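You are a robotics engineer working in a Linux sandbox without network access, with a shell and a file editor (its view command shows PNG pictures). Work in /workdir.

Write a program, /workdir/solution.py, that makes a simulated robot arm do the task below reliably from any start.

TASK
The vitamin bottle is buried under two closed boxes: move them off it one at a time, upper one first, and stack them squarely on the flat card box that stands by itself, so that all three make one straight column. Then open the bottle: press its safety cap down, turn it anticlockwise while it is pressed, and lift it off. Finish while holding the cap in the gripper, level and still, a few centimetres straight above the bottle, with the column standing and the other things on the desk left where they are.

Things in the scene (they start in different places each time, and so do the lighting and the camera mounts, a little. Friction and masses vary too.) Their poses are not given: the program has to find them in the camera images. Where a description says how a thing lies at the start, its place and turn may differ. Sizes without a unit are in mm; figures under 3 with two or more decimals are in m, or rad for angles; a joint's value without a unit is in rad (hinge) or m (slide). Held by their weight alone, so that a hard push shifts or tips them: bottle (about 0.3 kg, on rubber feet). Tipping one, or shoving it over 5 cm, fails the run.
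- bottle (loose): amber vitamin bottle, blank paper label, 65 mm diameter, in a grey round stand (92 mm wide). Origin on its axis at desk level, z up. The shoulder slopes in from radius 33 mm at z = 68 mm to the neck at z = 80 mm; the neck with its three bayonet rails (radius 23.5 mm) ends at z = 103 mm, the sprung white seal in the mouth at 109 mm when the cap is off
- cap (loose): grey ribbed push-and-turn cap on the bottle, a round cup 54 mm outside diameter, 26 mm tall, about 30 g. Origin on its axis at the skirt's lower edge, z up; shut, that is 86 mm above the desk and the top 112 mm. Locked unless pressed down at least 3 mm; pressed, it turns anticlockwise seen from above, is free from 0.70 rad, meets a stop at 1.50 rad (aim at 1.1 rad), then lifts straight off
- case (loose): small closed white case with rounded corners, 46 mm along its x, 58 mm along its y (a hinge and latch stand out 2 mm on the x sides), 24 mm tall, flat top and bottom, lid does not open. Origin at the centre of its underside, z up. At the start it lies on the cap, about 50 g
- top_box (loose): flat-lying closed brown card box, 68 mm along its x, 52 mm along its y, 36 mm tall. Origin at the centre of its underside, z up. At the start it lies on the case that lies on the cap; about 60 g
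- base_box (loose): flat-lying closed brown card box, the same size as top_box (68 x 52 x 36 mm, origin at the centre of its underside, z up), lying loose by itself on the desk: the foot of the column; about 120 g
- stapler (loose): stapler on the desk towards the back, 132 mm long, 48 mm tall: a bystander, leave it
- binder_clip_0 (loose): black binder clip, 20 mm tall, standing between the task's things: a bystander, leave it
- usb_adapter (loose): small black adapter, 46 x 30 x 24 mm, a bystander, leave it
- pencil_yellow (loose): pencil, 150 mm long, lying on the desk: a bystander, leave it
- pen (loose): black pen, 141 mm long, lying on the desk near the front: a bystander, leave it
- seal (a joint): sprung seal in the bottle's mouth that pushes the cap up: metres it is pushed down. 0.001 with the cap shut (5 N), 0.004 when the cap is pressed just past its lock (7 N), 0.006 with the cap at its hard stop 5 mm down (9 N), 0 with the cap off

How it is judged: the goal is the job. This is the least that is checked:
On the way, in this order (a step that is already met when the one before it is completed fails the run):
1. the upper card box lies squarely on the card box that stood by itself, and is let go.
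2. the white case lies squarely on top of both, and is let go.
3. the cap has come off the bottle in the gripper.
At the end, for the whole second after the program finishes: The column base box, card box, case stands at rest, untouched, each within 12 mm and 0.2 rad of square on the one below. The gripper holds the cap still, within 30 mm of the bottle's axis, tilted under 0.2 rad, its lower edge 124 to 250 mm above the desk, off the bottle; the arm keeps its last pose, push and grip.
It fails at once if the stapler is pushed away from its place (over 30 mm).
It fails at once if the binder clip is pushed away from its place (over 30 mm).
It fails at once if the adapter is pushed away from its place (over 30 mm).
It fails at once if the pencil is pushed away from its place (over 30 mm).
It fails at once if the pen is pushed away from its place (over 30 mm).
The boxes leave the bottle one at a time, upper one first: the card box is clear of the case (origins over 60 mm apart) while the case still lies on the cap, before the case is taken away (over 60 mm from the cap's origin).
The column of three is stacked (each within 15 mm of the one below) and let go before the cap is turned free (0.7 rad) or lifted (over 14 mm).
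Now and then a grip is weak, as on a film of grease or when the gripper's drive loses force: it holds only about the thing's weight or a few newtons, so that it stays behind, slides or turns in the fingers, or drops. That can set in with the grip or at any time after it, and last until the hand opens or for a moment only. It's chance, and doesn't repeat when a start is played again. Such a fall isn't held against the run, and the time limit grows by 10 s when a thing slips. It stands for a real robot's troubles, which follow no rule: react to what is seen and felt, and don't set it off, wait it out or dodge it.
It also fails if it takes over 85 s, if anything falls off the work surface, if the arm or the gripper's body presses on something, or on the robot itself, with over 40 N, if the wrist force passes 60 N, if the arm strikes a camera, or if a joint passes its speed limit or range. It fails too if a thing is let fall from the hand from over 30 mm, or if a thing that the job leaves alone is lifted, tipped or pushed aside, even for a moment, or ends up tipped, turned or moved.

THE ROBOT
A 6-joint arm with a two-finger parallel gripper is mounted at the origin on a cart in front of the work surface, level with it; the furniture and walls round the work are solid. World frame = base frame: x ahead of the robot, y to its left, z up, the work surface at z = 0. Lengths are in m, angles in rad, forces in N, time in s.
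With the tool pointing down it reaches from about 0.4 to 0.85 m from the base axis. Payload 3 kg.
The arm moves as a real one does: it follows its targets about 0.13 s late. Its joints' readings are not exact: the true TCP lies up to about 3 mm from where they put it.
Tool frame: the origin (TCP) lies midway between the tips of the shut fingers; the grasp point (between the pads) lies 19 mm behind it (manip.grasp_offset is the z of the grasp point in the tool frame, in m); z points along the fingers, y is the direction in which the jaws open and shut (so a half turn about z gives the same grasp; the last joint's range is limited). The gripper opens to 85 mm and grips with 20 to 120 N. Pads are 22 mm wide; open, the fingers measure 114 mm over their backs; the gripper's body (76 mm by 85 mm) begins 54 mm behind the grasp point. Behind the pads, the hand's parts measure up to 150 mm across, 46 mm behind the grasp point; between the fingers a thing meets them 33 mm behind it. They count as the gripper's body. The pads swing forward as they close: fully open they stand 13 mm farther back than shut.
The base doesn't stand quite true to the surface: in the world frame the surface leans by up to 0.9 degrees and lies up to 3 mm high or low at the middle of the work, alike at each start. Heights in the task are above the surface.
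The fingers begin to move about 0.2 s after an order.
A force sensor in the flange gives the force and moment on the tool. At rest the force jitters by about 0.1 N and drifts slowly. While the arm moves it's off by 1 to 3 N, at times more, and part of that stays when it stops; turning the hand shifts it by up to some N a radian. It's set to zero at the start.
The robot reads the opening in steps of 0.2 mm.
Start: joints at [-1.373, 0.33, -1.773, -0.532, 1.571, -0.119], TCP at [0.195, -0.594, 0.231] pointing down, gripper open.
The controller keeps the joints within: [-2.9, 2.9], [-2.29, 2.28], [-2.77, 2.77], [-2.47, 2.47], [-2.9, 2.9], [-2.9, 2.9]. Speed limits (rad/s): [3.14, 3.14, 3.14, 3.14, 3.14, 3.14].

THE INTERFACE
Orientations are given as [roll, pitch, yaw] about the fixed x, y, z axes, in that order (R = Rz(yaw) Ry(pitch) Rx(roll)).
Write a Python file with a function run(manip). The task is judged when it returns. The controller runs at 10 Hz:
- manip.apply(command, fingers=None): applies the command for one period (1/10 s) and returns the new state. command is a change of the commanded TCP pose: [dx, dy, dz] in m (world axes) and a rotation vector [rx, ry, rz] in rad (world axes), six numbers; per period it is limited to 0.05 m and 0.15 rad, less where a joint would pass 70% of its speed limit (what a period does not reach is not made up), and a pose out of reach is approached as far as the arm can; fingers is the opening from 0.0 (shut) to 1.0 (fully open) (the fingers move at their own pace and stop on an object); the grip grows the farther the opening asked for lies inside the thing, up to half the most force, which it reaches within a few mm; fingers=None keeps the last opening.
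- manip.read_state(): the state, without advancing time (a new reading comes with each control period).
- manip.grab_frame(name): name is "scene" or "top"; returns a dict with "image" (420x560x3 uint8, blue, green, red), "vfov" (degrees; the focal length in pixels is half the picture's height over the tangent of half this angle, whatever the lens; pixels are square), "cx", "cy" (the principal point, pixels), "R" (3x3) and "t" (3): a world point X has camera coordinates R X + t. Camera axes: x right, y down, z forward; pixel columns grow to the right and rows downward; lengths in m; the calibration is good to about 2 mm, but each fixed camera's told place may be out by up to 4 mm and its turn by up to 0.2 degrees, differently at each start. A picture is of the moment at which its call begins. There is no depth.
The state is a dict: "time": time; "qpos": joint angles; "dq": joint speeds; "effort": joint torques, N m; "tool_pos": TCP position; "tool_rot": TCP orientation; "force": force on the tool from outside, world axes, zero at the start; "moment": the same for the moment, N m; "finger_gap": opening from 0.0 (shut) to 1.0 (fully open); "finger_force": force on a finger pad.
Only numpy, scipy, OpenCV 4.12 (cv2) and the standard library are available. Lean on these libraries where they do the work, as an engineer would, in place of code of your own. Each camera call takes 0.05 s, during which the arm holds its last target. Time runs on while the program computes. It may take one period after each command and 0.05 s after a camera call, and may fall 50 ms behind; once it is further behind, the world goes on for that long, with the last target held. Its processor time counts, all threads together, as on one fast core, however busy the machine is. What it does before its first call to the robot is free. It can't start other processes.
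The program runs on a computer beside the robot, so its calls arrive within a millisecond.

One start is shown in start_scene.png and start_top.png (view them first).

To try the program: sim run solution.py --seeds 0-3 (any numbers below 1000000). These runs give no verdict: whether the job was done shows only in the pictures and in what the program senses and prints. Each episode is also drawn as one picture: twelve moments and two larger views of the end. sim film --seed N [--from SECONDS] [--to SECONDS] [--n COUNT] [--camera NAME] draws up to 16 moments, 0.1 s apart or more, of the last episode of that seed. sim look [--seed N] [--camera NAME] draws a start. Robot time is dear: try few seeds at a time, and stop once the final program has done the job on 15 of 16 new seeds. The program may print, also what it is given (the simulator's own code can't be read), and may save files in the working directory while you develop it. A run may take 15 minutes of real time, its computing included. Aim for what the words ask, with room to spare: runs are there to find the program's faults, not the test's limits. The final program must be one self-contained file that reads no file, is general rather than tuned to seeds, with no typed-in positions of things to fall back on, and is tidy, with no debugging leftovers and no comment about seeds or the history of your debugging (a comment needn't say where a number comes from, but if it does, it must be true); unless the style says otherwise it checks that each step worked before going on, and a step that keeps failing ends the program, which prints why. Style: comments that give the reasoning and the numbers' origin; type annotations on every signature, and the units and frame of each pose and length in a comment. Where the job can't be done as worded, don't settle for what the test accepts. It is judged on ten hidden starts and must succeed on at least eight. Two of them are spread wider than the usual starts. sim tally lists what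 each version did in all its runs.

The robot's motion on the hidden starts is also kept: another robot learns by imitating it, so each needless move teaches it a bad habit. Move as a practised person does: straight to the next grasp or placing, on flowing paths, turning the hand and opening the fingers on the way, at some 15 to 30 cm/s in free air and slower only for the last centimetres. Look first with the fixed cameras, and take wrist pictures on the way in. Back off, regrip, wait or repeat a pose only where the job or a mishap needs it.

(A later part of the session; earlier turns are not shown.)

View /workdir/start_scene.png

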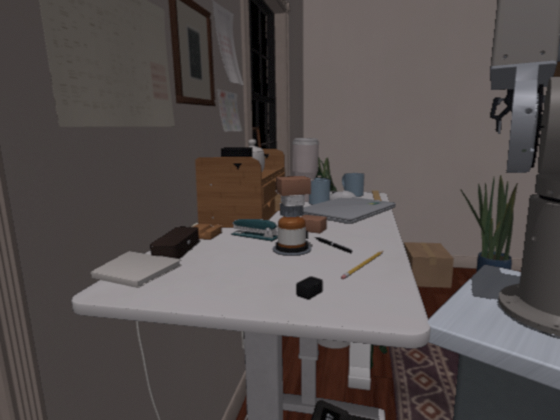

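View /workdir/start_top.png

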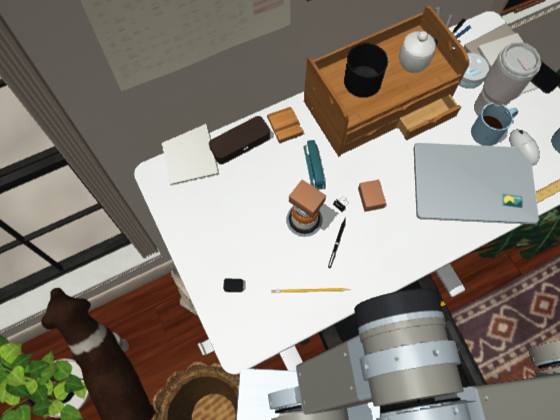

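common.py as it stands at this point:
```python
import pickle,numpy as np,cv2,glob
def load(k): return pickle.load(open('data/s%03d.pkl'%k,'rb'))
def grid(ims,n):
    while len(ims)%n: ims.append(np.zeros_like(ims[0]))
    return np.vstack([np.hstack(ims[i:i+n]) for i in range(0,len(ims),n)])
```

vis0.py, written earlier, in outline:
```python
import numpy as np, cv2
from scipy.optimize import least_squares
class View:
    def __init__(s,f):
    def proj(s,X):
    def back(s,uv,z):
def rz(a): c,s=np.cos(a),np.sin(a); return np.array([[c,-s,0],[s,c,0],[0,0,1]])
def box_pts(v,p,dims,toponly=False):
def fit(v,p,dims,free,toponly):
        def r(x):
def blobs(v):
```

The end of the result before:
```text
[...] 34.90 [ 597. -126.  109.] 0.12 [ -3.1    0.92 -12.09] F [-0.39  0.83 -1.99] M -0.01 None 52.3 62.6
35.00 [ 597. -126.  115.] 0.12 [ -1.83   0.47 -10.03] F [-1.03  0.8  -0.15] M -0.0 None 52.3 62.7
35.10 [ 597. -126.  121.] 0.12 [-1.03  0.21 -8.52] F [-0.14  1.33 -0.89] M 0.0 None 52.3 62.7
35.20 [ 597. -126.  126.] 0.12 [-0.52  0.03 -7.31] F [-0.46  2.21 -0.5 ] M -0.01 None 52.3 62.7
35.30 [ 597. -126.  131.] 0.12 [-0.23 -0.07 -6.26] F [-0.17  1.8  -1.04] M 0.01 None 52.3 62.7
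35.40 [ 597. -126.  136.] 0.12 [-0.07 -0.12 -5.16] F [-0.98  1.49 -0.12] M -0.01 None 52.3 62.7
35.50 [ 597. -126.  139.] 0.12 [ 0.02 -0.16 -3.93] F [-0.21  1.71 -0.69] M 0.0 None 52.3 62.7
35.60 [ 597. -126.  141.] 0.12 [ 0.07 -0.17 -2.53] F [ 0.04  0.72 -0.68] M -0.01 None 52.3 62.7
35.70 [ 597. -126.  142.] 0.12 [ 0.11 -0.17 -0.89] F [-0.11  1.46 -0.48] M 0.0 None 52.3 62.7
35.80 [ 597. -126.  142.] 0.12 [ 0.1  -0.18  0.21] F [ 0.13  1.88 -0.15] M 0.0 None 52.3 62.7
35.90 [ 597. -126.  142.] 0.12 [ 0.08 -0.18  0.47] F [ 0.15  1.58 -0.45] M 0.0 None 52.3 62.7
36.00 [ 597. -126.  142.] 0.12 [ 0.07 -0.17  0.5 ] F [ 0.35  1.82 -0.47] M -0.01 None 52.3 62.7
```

```bash
cd /workdir; cat > z2.py <<'E'
from common import *
log,fr=pickle.load(open('e0r.pkl','rb'))
def crop(im,x,y,w,h,k,t):
    a=cv2.resize(im[y:y+h,x:x+w],None,fx=k,fy=k,interpolation=cv2.INTER_CUBIC); cv2.putText(a,t,(3,14),0,.5,(0,0,255)); return a
I=[7,8,9,10,13,15,16,17,18,19,25,26,27,28,31,34,35,36,37,43,44,45,46]
cv2.imwrite('v.png',grid([crop(fr[i][3]['image'],255,130,70,155,3,'%d %s'%(i,fr[i][0])) for i in I],8))
I=[0,13,14,16,19,20,21,22,24,25,31,33,34,37,39,41,43,46]
cv2.imwrite('v2.png',grid([crop(fr[i][2]['image'],250,120,160,140,2,'%d %s'%(i,fr[i][0])) for i in I]+[],5))
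a=[crop(fr[i][2]['image'],335,135,60,70,8,'') for i in (14,16,18,34)]
cv2.imwrite('v3.png',np.vstack([np.hstack(a),np.hstack([cv2.convertScaleAbs(np.clip((x.astype(float)-200)*4.6,0,255)) for x in a])]))
E
python3 z2.py
```

View /workdir/v.png

View /workdir/v2.png

View /workdir/v3.png

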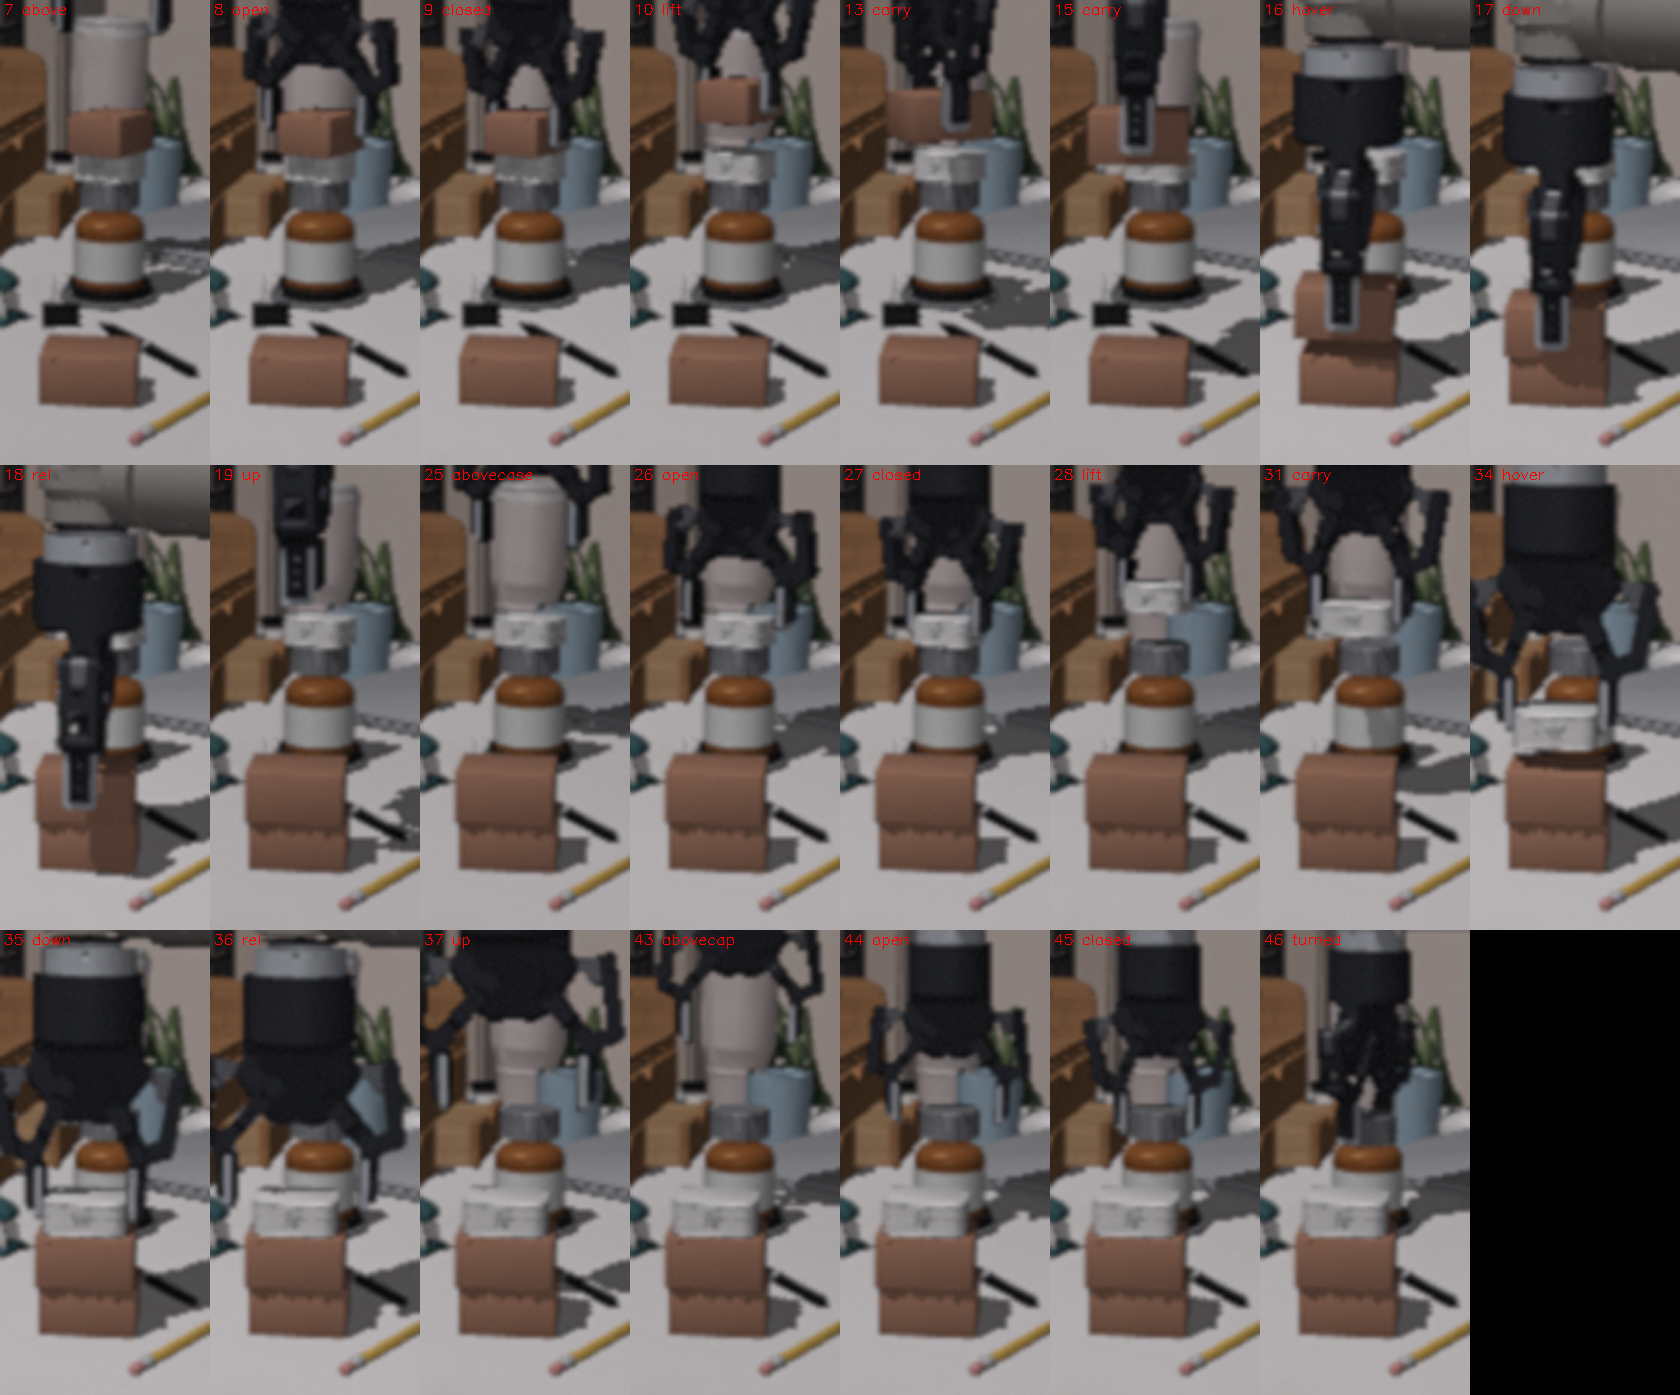

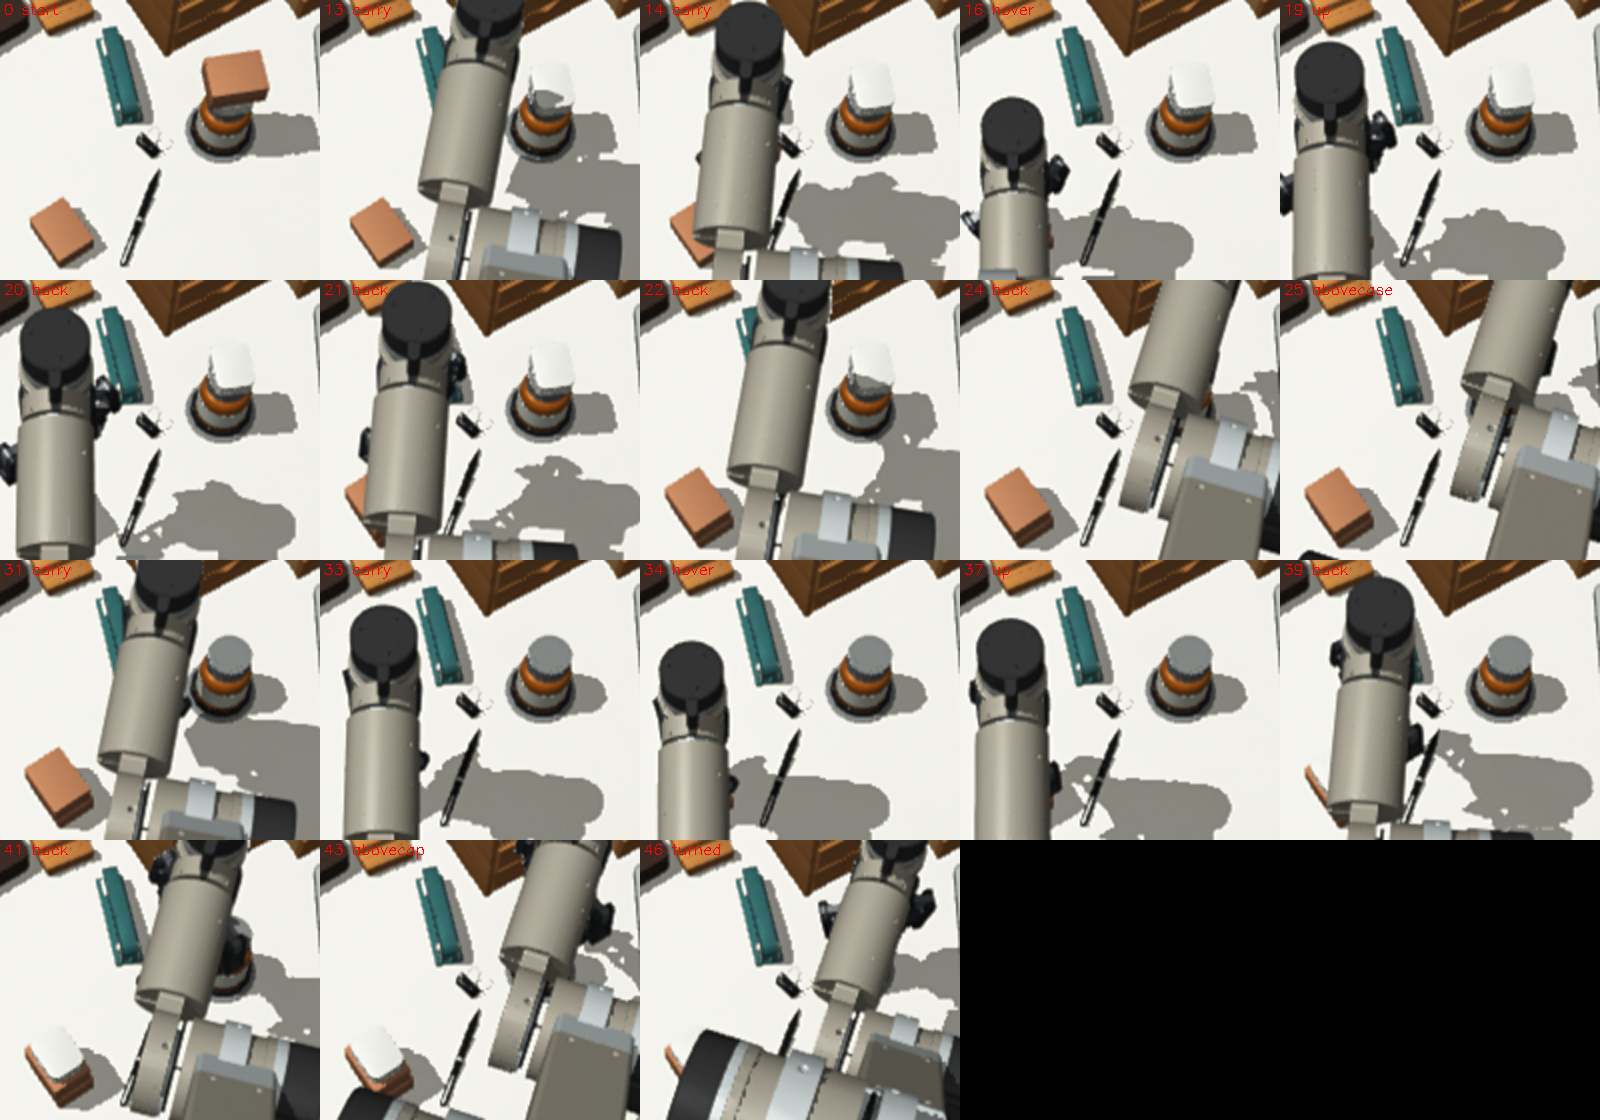

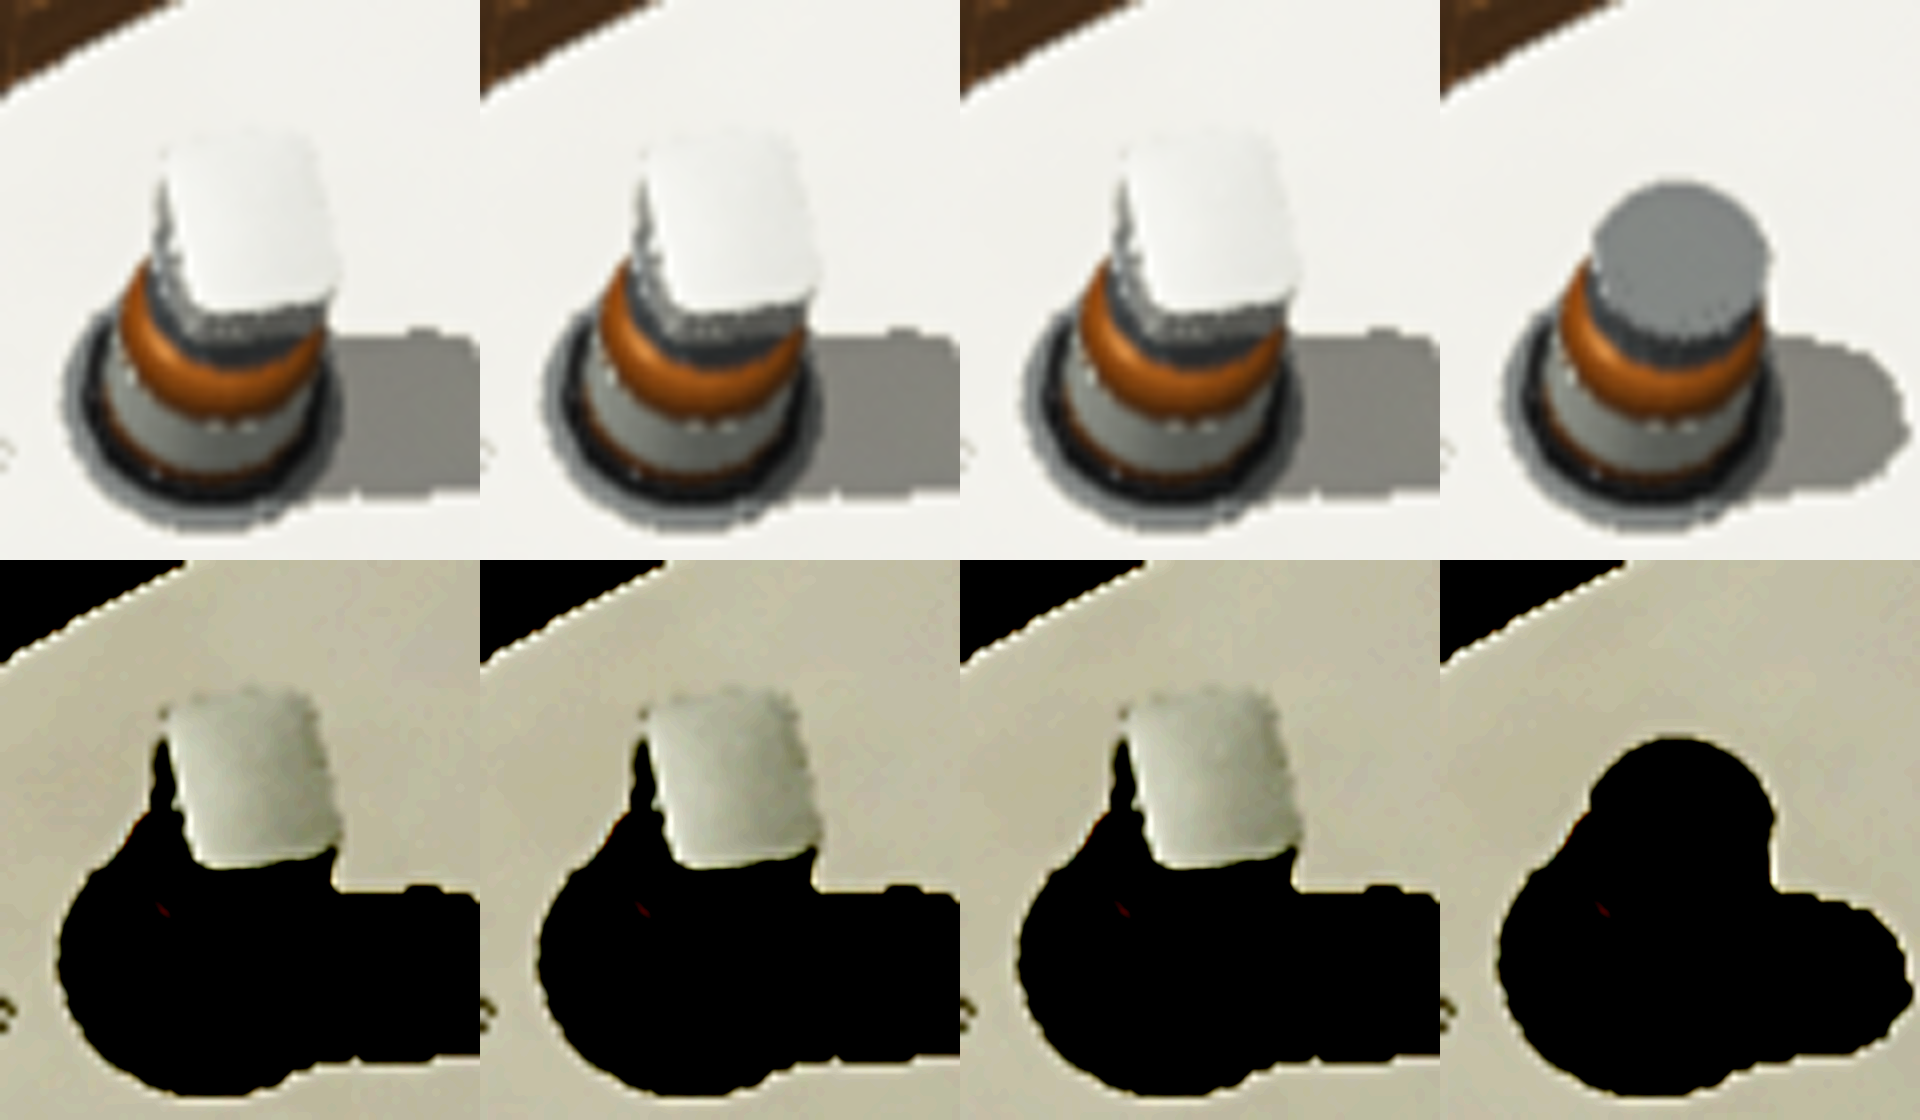

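```bash
cd /workdir; cat > disc.py <<'E'
from common import *; from vis0 import *
from scipy.spatial.transform import Rotation as Rot
np.set_printoptions(precision=2,suppress=True,linewidth=150)
log,fr=pickle.load(open('e0r.pkl','rb'))
A=np.linspace(0,2*np.pi,48,endpoint=False); C=np.c_[np.cos(A),np.sin(A),0*A]
def cen(s,h): return s['tool_pos']-h*Rot.from_euler('xyz',s['tool_rot']).as_matrix()[:,2]
ims=[]
for i in (4,5,6,7,8,13,16,19,34,44):
    v=View(fr[i][2]); s=fr[i][1]
    uv=v.proj(cen(s,.33)).astype(int); im=cv2.copyMakeBorder(v.img,60,60,60,60,0)
    a=cv2.resize(im[uv[1]+20:uv[1]+100,uv[0]+20:uv[0]+100],None,fx=4,fy=4,interpolation=cv2.INTER_CUBIC)
    a=(255*(a/255.)**.6).astype(np.uint8)
    for h in(.28,.3,.33,.36):
        p=(v.proj(cen(s,h))-uv+40+.5)*4; cv2.circle(a,tuple(p.astype(int).tolist()),2,(0,0,255),-1)
    ims.append(a)
cv2.imwrite('v.png',grid(ims,5))
E
python3 disc.py
```

View /workdir/v.png

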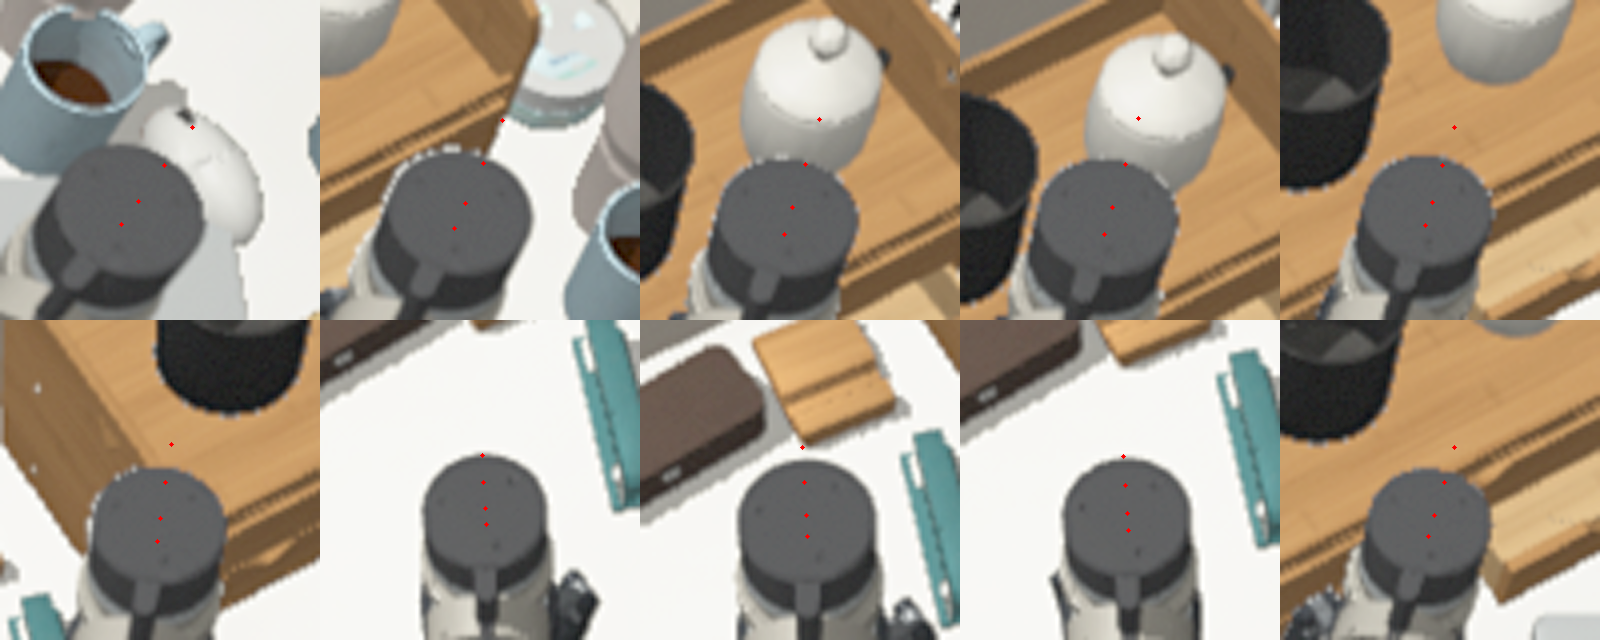

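```bash
cd /workdir; mkdir -p looks; (for s in $(seq 100 139); do p=$(sim look --seed $s --camera top | sed 's/picture: //'); mv $p looks/t$s.png; done > /dev/null 2>&1 &) 
cat > vis.py <<'E'
from __future__ import annotations

from dataclasses import dataclass, replace
from typing import Any, Callable, Optional, Sequence

import cv2
import numpy as np
from scipy.optimize import least_squares
from scipy.spatial.transform import Rotation

Array = np.ndarray
cv2.setNumThreads(1)


@dataclass(frozen=True)
class Shape:
    name: str
    length: float
    width: float
    corner: float
    height: float
    hsv_low: tuple[int, int, int]
    hsv_high: tuple[int, int, int]

BOX = Shape("card box", 0.068, 0.052, 0.0, 0.036, (6, 65, 60), (17, 170, 255))
CASE = Shape("case", 0.046, 0.058, 0.010, 0.024, (0, 0, 105), (180, 40, 255))
CAP = Shape("cap", 0.054, 0.054, 0.027, 0.026, (0, 0, 55), (180, 50, 200))
LID = Shape("wrist lid", 0.056, 0.056, 0.028, 0.0, (0, 0, 15), (180, 80, 120))

def turn(angle: float) -> Array:
    c, s = np.cos(angle), np.sin(angle)
    return np.array([[c, -s], [s, c]])

def outline(shape: Shape, count: int = 56) -> tuple[Array, Array]:
    """Evenly spaced points (m) round the top face and their outward normals, in the thing's frame."""
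    core = np.array([shape.length, shape.width]) / 2 - shape.corner
    angles = (np.arange(count) + 0.5) * 2 * np.pi / count
    rays = np.c_[np.cos(angles), np.sin(angles)]
    points = rays * (core + shape.corner) / np.abs(rays).max(axis=1, keepdims=True) * 1.001
    nearest = np.clip(points, -core, core)
    normals = (points - nearest) / np.linalg.norm(points - nearest, axis=1, keepdims=True)
    return nearest + shape.corner * normals, normals

class Picture:
    def __init__(self, frame: dict[str, Any]) -> None:
        self.image = frame["image"]
        focal = self.image.shape[0] / 2 / np.tan(np.radians(frame["vfov"]) / 2)
        lens = np.array([[focal, 0, frame["cx"]], [0, focal, frame["cy"]], [0, 0, 1]])
        self.projection = lens @ np.c_[frame["R"], frame["t"]]

    def homography(self, z: float) -> Array:
        p = self.projection
        return np.c_[p[:, :2], p[:, 2] * z + p[:, 3]]

    def on_plane(self, pixel: Array, z: float) -> Array:
        point = np.linalg.solve(self.homography(z), np.r_[pixel, 1.0])
        return point[:2] / point[2]

    def plan_view(self, centre: Array, z: float, half: int) -> Array:
        corner = centre - half * GRID
        to_world = np.array([[GRID, 0, corner[0]], [0, GRID, corner[1]], [0, 0, 1]])
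        return cv2.warpPerspective(self.image.astype(np.float32), self.homography(z) @ to_world, (2 * half + 1,) * 2,
                                   flags=cv2.INTER_CUBIC | cv2.WARP_INVERSE_MAP, borderMode=cv2.BORDER_REPLICATE)
GRID=0.0015

def sample(image: Array, points: Array) -> Array:
    return cv2.remap(image, points.astype(np.float32), None, cv2.INTER_LINEAR)

def find_face(picture, shape, centre, z, radius):
    points, normals = outline(shape)
    points = points / GRID
    reach = int(np.ceil(radius / GRID))
    half = reach + int(np.linalg.norm(points, axis=1).max()) + 7
    view = picture.plan_view(centre, z, half)
    hsv = cv2.cvtColor(np.clip(view, 0, 255).astype(np.uint8), cv2.COLOR_BGR2HSV)
    coloured = cv2.inRange(hsv, shape.hsv_low, shape.hsv_high).astype(np.float32) / 255
    grey = cv2.GaussianBlur(view.mean(axis=2), (0, 0), 0.7)
    gx, gy = (cv2.Sobel(grey, cv2.CV_32F, *order, scale=1 / 8) for order in ((1, 0), (0, 1)))
    slope = cv2.magnitude(gx, gy)
    peak = cv2.dilate(slope, np.ones((5, 5))) + 0.5
    bins = 24
    maps = []
    for angle in np.arange(bins) * 2 * np.pi / bins:
        c, s = float(np.cos(angle)), float(np.sin(angle))
        inward = (round(3 * s), round(3 * c))
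        edge = np.maximum(np.abs(gx * c + gy * s) - np.abs(gy * c - gx * s), 0)
        maps.append(np.maximum(edge - np.roll(slope, inward, (0, 1)), 0) / peak * np.roll(coloured, inward, (0, 1)))
    is_round = shape.corner * 2 >= shape.length
    best = (-1.0, np.zeros(3))
    for yaw in [0.0] if is_round else np.arange(36) * np.pi / 36:
        corners = np.rint(points @ turn(yaw).T).astype(int) + half - reach
        facing = np.rint((np.arctan2(normals[:, 1], normals[:, 0]) + yaw) * bins / (2 * np.pi)).astype(int) % bins
        votes = np.zeros((2 * reach + 1,) * 2, np.float32)
        for (x, y), k in zip(corners.tolist(), facing.tolist()):
            votes += maps[k][y:y + 2 * reach + 1, x:x + 2 * reach + 1]
        _, score, _, (x, y) = cv2.minMaxLoc(votes)
        if score > best[0]:
            best = (score, np.array([x + half - reach, y + half - reach, yaw]))
    pose = best[1]
    steps = np.linspace(-2.5, 2.5, 41)
    for _ in range(2):
        n = normals @ turn(pose[2]).T
        lines = (points @ turn(pose[2]).T + pose[:2])[:, None] + steps[:, None] * n[:, None]
        across = np.abs(sample(grey, lines + 0.7 * n[:, None]) - sample(grey, lines - 0.7 * n[:, None]))
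        index = across.argmax(axis=1)
        edges = lines[np.arange(len(n)), index]
        found = (index > 0) & (index < len(steps) - 1) & (across.max(axis=1) > 1.2) & (sample(coloured, (edges - 3 * n)[None])[0] > 0.5)
        def misfit(p: Array) -> Array:
            return found * ((points @ turn(p[2]).T + p[:2] - edges) * n).sum(axis=1)
        fit = least_squares(misfit, pose, loss="cauchy", f_scale=0.5, x_scale=[1, 1, 0.05], ftol=1e-3, max_nfev=12)
        pose = fit.x
    support = float(np.mean(found & (np.abs(fit.fun) < 1.0)))
    return centre + (pose[:2] - half) * GRID, pose[2], support, best[0]/len(points), np.median(fit.fun[found])*GRID*1e3, (view,points @ turn(pose[2]).T + pose[:2],edges,found)
def draw(r,k=5):
    view,pts,edges,found=r[-1]; a=cv2.resize(np.clip(view,0,255).astype(np.uint8),None,fx=k,fy=k,interpolation=cv2.INTER_CUBIC)
    for p in pts: cv2.circle(a,tuple(((p+.5)*k).astype(int).tolist()),1,(0,0,255),-1)
    for p in edges[found]: cv2.circle(a,tuple(((p+.5)*k).astype(int).tolist()),1,(0,200,0),-1)
    return cv2.resize(a,(400,400))
E
cat > t1.py <<'E'
from vis import *; from common import *; import time
np.set_printoptions(precision=1,suppress=True,linewidth=150)
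log,fr=pickle.load(open('e0r.pkl','rb'))
ims=[]
def show(i,sh,c,z,rad):
    t=time.time(); r=find_face(Picture(fr[i][2]),sh,np.array(c),z,rad); print(i,sh.name,r[0]*1e3,np.round(r[1:5],2).tolist(),round(time.time()-t,3)); ims.append(draw(r))
show(0,BOX,[.6,-.12],.172,.02);show(0,BOX,[.45,.08],.036,.02)
for i in (13,16,22,24): show(i,CASE,[.6,-.12],.136,.025)
for i in (34,16): show(i,CAP,[.6,-.12],.112,.025)
for i in (25,26): show(i,BOX,[.45,.08],.072,.025)
for i in (43,44): show(i,CASE,[.45,.08],.096,.025)
D=[]
for i in range(3,47):
    s=fr[i][1]; c=s['tool_pos']-.293*Rotation.from_euler('xyz',s['tool_rot']).as_matrix()[:,2]
    r=find_face(Picture(fr[i][2]),LID,c[:2],c[2],.015); print(i,fr[i][0],c*1e3,(r[0]-c[:2])*1e3,np.round(r[2:5],2).tolist())
    if i in(4,7,16,19): ims.append(draw(r))
cv2.imwrite('v.png',grid(ims,4))
E
python3 t1.py
```

View /workdir/v.png

```text
0 card box [ 597.4 -126.3] [1.74, 0.89, 0.64, 0.1] 0.016
0 card box [451.7  78.8] [0.61, 0.57, 0.44, 0.31] 0.009
13 case [ 599.3 -127.2] [1.71, 0.75, 0.28, -0.28] 0.008
16 case [ 599.2 -127.1] [1.71, 0.77, 0.37, -0.1] 0.008
22 case [ 599.4 -127.2] [1.72, 0.71, 0.26, -0.07] 0.008
24 case [602.7 -98.8] [1.28, 0.39, 0.22, -0.25] 0.009
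34 cap [ 598.  -126.2] [0.39, 0.91, 0.53, -0.01] 0.005
16 cap [ 597.1 -125.9] [-0.0, 0.3, 0.08, -0.07] 0.005
25 card box [451.5  83.7] [0.62, 0.79, 0.53, 0.09] 0.008
26 card box [451.2  83.2] [0.61, 0.39, 0.28, 0.05] 0.008
43 case [453.1  83.3] [2.15, 0.71, 0.4, -0.26] 0.01
44 case [477.8 103.1] [1.04, 0.27, 0.14, 0.08] 0.01
3 in [ 361.3 -401.   524.1] [-9.5 18.9] [0.38, 0.2, -0.28]
4 in [ 452.8 -289.6  524.3] [-1.9 -1.4] [0.38, 0.31, -0.75]
5 in [ 535.5 -195.3  525.7] [ 1.6 -1.9] [0.41, 0.34, -1.17]
6 in [ 589.  -136.3  523.7] [-0.8  3.6] [0.41, 0.35, -1.11]
7 above [ 597.5 -126.6  523.6] [2.7 1. ] [0.41, 0.35, -0.75]
8 open [ 597.9 -126.7  436.2] [2.8 0. ] [0.52, 0.39, -0.68]
9 closed [ 597.6 -126.5  435.6] [2.6 0.4] [0.55, 0.36, -0.75]
10 lift [ 597.4 -126.5  466.1] [ 2.3 -0.3] [0.45, 0.39, -1.15]
11 carry [ 593.1 -118.7  469.9] [ 1.7 -1.7] [0.45, 0.35, -0.47]
12 carry [566.7 -81.4 469.6] [3.8 0.8] [0.43, 0.33, -0.74]
13 carry [528.  -26.4 469.7] [ 2.9 -1.2] [0.46, 0.37, -0.49]
14 carry [488.2  29.7 469.7] [3.7 1.5] [0.39, 0.28, -1.14]
15 carry [459.2  70.3 469.7] [0.4 3. ] [0.36, 0.31, -0.71]
16 hover [449.3  82.2 351.2] [ 4.3 -0.7] [0.41, 0.4, -1.28]
17 down [449.1  82.2 337.5] [4.2 1.6] [0.41, 0.4, -0.82]
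18 rel [449.2  82.2 337. ] [ 4.2 -0.2] [0.41, 0.4, -1.01]
19 up [449.3  82.2 467.3] [ 2.2 -2.3] [0.5, 0.41, -0.58]
20 back [453.4  76.8 484.5] [ 1.6 -2.5] [0.39, 0.3, -0.29]
21 back [479.9  40.2 485.4] [ 1.4 -2. ] [0.45, 0.36, -0.42]
22 back [519.2 -14.1 485.7] [ 1.3 -0.4] [0.5, 0.34, -0.88]
23 back [559.3 -69.7 486. ] [3.6 2. ] [0.45, 0.32, -0.28]
24 back [ 588.3 -110.3  486. ] [ 0.7 -1.2] [0.48, 0.33, -0.48]
25 abovecase [ 597.2 -125.1  484.2] [ 2.4 -0.4] [0.46, 0.39, -0.99]
26 open [ 597.9 -126.7  412.2] [3.  0.5] [0.5, 0.34, -0.79]
27 closed [ 597.5 -126.6  411.8] [1.1 3.8] [0.41, 0.35, -1.39]
28 lift [ 597.3 -126.5  441.4] [ 2.2 -0.1] [0.55, 0.36, -0.42]
29 carry [ 592.2 -122.4  444.4] [ 3.  -0.3] [0.48, 0.4, -0.45]
30 carry [565.5 -82.  443.7] [ 3.4 -0.2] [0.52, 0.37, -0.54]
31 carry [526.7 -26.7 443.7] [-0.8  1.1] [0.46, 0.3, -0.67]
32 carry [486.8  29.6 443.7] [ 2.4 -3.1] [0.45, 0.38, -0.94]
33 carry [457.7  70.4 443.6] [ 3.  -2.5] [0.39, 0.4, -1.08]
34 hover [448.9  82.3 387.7] [ 4.4 -0.3] [0.39, 0.39, -1.13]
35 down [449.2  82.3 371. ] [4.3 1.3] [0.39, 0.41, -0.76]
36 rel [449.2  82.3 370.1] [ 3.4 -1.7] [0.39, 0.39, -1.28]
37 up [449.   82.3 435.4] [2.3 2.6] [0.45, 0.41, -0.82]
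38 back [453.9  75.9 454.4] [ 2.2 -2.3] [0.45, 0.4, -0.78]
39 back [481.8  36.9 454.1] [ 1.7 -1.8] [0.43, 0.34, -0.92]
40 back [520.9 -17.9 453.9] [ 1.2 -0.5] [0.46, 0.3, -1.05]
41 back [560.5 -73.8 453.8] [1.4 3.6] [0.41, 0.36, -1.15]
42 back [ 589.3 -114.5  453.7] [ 1.5 -0.6] [0.45, 0.33, -0.6]
43 abovecap [ 597.4 -126.4  453.6] [ 2.6 -0.1] [0.52, 0.37, -0.73]
44 open [ 597.9 -126.6  382.2] [3.6 1.4] [0.45, 0.32, -0.81]
45 closed [ 597.5 -126.5  381.8] [0.7 4.1] [0.32, 0.31, -1.42]
46 turned [ 597.5 -126.5  376.7] [-0.1  4.9] [0.34, 0.31, -1.54]
```

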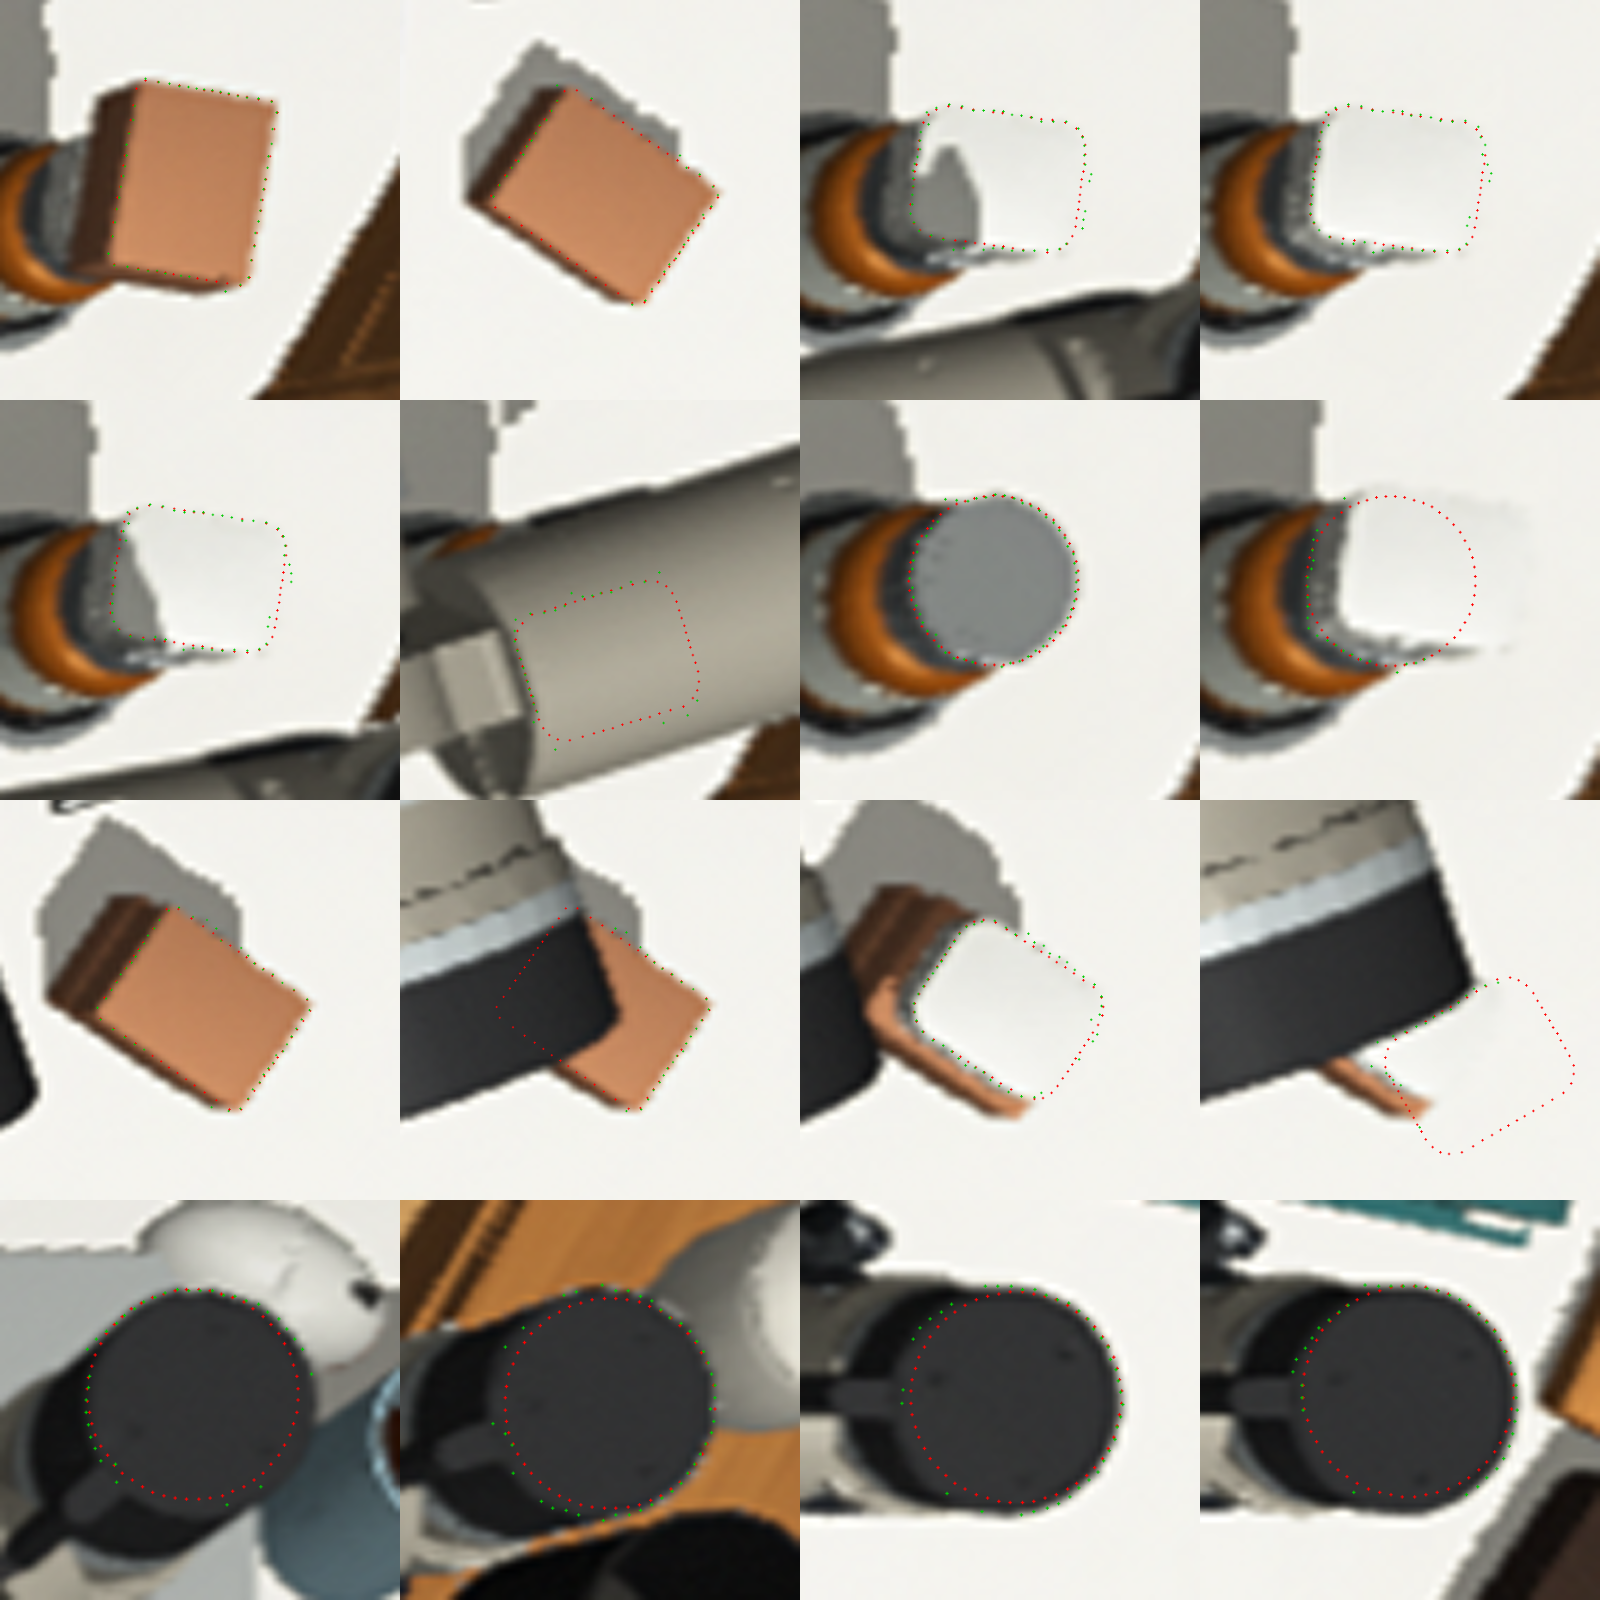

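```bash
cd /workdir; python3 - <<'E'
s=open('vis.py').read()
s=s.replace('''    grey = cv2.GaussianBlur(view.mean(axis=2), (0, 0), 0.7)
    gx, gy = (cv2.Sobel(grey, cv2.CV_32F, *order, scale=1 / 8) for order in ((1, 0), (0, 1)))
''','''    view = cv2.GaussianBlur(view, (0, 0), 0.6)
    gx, gy = (cv2.Sobel(view, cv2.CV_32F, *order, scale=1 / 8) for order in ((1, 0), (0, 1)))
    strongest = (gx * gx + gy * gy).argmax(axis=2)[..., None]
    gx, gy = (np.take_along_axis(g, strongest, axis=2)[..., 0] for g in (gx, gy))
''')
s=s.replace('''        across = np.abs(sample(grey, lines + 0.7 * n[:, None]) - sample(grey, lines - 0.7 * n[:, None]))
        index = across.argmax(axis=1)
''','''        across = np.linalg.norm(sample(view, lines + 0.7 * n[:, None]) - sample(view, lines - 0.7 * n[:, None]), axis=2)
        crest = (across == cv2.dilate(across, np.ones((1, 11)))) & (across > 0.25 * across.max(axis=1, keepdims=True)) & (across > 2.0)
        crest[:, [0, -1]] = False
        index = crest.argmax(axis=1)
''')
s=s.replace("(index > 0) & (index < len(steps) - 1) & (across.max(axis=1) > 1.2)","crest.any(axis=1)")
s=s.replace('0.056, 0.056, 0.028','0.060, 0.060, 0.030').replace('cv2.INTER_LINEAR','cv2.INTER_CUBIC')
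open('vis.py','w').write(s)
E
python3 t1.py; cat > t2.py <<'E'
from vis import *; from common import *
log,fr=pickle.load(open('e0r.pkl','rb'))
for L,W,C in[(46,58,10),(45,57,10),(44,56,10),(44,56,7),(44,56,12),(43,55,9),(45,57,8)]:
    print(L,W,C,[np.round(find_face(Picture(fr[i][2]),replace(CASE,length=L/1e3,width=W/1e3,corner=C/1e3),np.array(c),z,.02)[2:5],2).tolist() for i,c,z in((16,[.6,-.12],.136),(43,[.45,.08],.096))])
E
python3 t2.py
```

```text
0 card box [ 597.4 -126.3] [1.74, 0.98, 0.65, 0.18] 0.012
0 card box [451.9  78.8] [0.6, 1.0, 0.57, 0.2] 0.008
13 case [ 599.4 -127.1] [1.71, 0.73, 0.28, 0.1] 0.008
16 case [ 599.4 -127. ] [1.7, 0.79, 0.36, -0.13] 0.008
22 case [ 599.9 -127.1] [1.73, 0.75, 0.26, 0.09] 0.008
24 case [602.7 -98.5] [1.3, 0.48, 0.22, 0.45] 0.008
34 cap [ 598.  -126.3] [0.42, 0.91, 0.53, -0.06] 0.006
16 cap [ 597.3 -126. ] [-0.04, 0.32, 0.09, 0.01] 0.005
25 card box [451.5  83.5] [0.61, 0.98, 0.62, 0.18] 0.008
26 card box [451.2  83.2] [0.61, 0.59, 0.32, -0.01] 0.008
43 case [452.9  83.7] [2.18, 0.79, 0.4, -0.11] 0.009
44 case [477.6 103.2] [1.04, 0.25, 0.14, 0.08] 0.009
3 in [ 361.3 -401.   524.1] [-7.9 15.1] [0.43, 0.24, -0.12]
4 in [ 452.8 -289.6  524.3] [0.8 1.3] [0.8, 0.51, -0.66]
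5 in [ 535.5 -195.3  525.7] [-0.5  0.1] [0.84, 0.52, -0.42]
6 in [ 589.  -136.3  523.7] [0.1 0.8] [0.93, 0.55, -0.41]
7 above [ 597.5 -126.6  523.6] [0.3 1.1] [0.89, 0.55, -0.28]
8 open [ 597.9 -126.7  436.2] [0.7 1.3] [0.86, 0.55, -0.18]
9 closed [ 597.6 -126.5  435.6] [0.5 1.3] [0.88, 0.55, -0.23]
10 lift [ 597.4 -126.5  466.1] [0.7 1.1] [0.89, 0.59, -0.14]
11 carry [ 593.1 -118.7  469.9] [0.7 0.8] [0.88, 0.52, -0.34]
12 carry [566.7 -81.4 469.6] [1.6 0.5] [0.86, 0.57, -0.28]
13 carry [528.  -26.4 469.7] [ 1.  -0.2] [0.91, 0.5, 0.04]
14 carry [488.2  29.7 469.7] [1.7 0.3] [0.82, 0.54, -0.37]
15 carry [459.2  70.3 469.7] [1.8 0.1] [0.84, 0.54, -0.47]
16 hover [449.3  82.2 351.2] [1.9 0.5] [0.89, 0.63, -0.38]
17 down [449.1  82.2 337.5] [2.  0.5] [0.82, 0.61, -0.47]
18 rel [449.2  82.2 337. ] [1.9 0.5] [0.88, 0.63, -0.42]
19 up [449.3  82.2 467.3] [1.3 0.4] [0.86, 0.66, -0.37]
20 back [453.4  76.8 484.5] [1.8 0.6] [0.73, 0.52, -0.32]
21 back [479.9  40.2 485.4] [1.2 1.5] [0.84, 0.59, -0.58]
22 back [519.2 -14.1 485.7] [0.  1.5] [0.86, 0.54, -0.18]
23 back [559.3 -69.7 486. ] [1.3 1.4] [0.8, 0.53, -0.54]
24 back [ 588.3 -110.3  486. ] [0.4 1.8] [0.93, 0.57, -0.3]
25 abovecase [ 597.2 -125.1  484.2] [0.5 0.8] [0.88, 0.55, -0.33]
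26 open [ 597.9 -126.7  412.2] [0.9 1.2] [0.82, 0.52, -0.52]
27 closed [ 597.5 -126.6  411.8] [0.9 1.2] [0.84, 0.55, -0.37]
28 lift [ 597.3 -126.5  441.4] [0.5 1.5] [0.88, 0.53, -0.14]
29 carry [ 592.2 -122.4  444.4] [0.8 1. ] [0.91, 0.57, -0.23]
30 carry [565.5 -82.  443.7] [1.1 0.4] [0.88, 0.58, -0.23]
31 carry [526.7 -26.7 443.7] [ 1.1 -0.3] [0.82, 0.45, 0.06]
32 carry [486.8  29.6 443.7] [ 1.8 -0.4] [0.86, 0.59, -0.4]
33 carry [457.7  70.4 443.6] [1.9 0.1] [0.89, 0.64, -0.53]
34 hover [448.9  82.3 387.7] [1.8 0.4] [0.89, 0.63, -0.45]
35 down [449.2  82.3 371. ] [2.  0.5] [0.86, 0.63, -0.34]
36 rel [449.2  82.3 370.1] [1.9 0.5] [0.86, 0.63, -0.43]
37 up [449.   82.3 435.4] [1.4 0.4] [0.86, 0.65, -0.4]
38 back [453.9  75.9 454.4] [1.4 0.7] [0.82, 0.64, -0.38]
39 back [481.8  36.9 454.1] [1.4 1. ] [0.79, 0.52, -0.35]
40 back [520.9 -17.9 453.9] [0.2 1.7] [0.88, 0.49, -0.2]
41 back [560.5 -73.8 453.8] [0.2 1.8] [0.75, 0.57, -0.15]
42 back [ 589.3 -114.5  453.7] [0.2 1.6] [0.86, 0.51, -0.22]
43 abovecap [ 597.4 -126.4  453.6] [0.6 1.1] [0.89, 0.56, -0.27]
44 open [ 597.9 -126.6  382.2] [1.3 1.1] [0.86, 0.52, -0.6]
45 closed [ 597.5 -126.5  381.8] [1.5 0.9] [0.82, 0.51, -0.63]
46 turned [ 597.5 -126.5  376.7] [1.1 1.5] [0.73, 0.49, -0.44]
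46 58 10 [[0.79, 0.36, -0.13], [0.79, 0.4, -0.11]]
45 57 10 [[0.68, 0.34, -0.57], [0.68, 0.38, -0.13]]
44 56 10 [[0.59, 0.34, -1.0], [0.64, 0.39, -0.22]]
44 56 7 [[0.64, 0.32, -0.68], [0.61, 0.37, -0.28]]
44 56 12 [[0.55, 0.33, -0.23], [0.64, 0.39, -0.51]]
43 55 9 [[0.55, 0.3, -0.33], [0.66, 0.38, -0.15]]
45 57 8 [[0.79, 0.33, -0.38], [0.66, 0.36, -0.15]]
```

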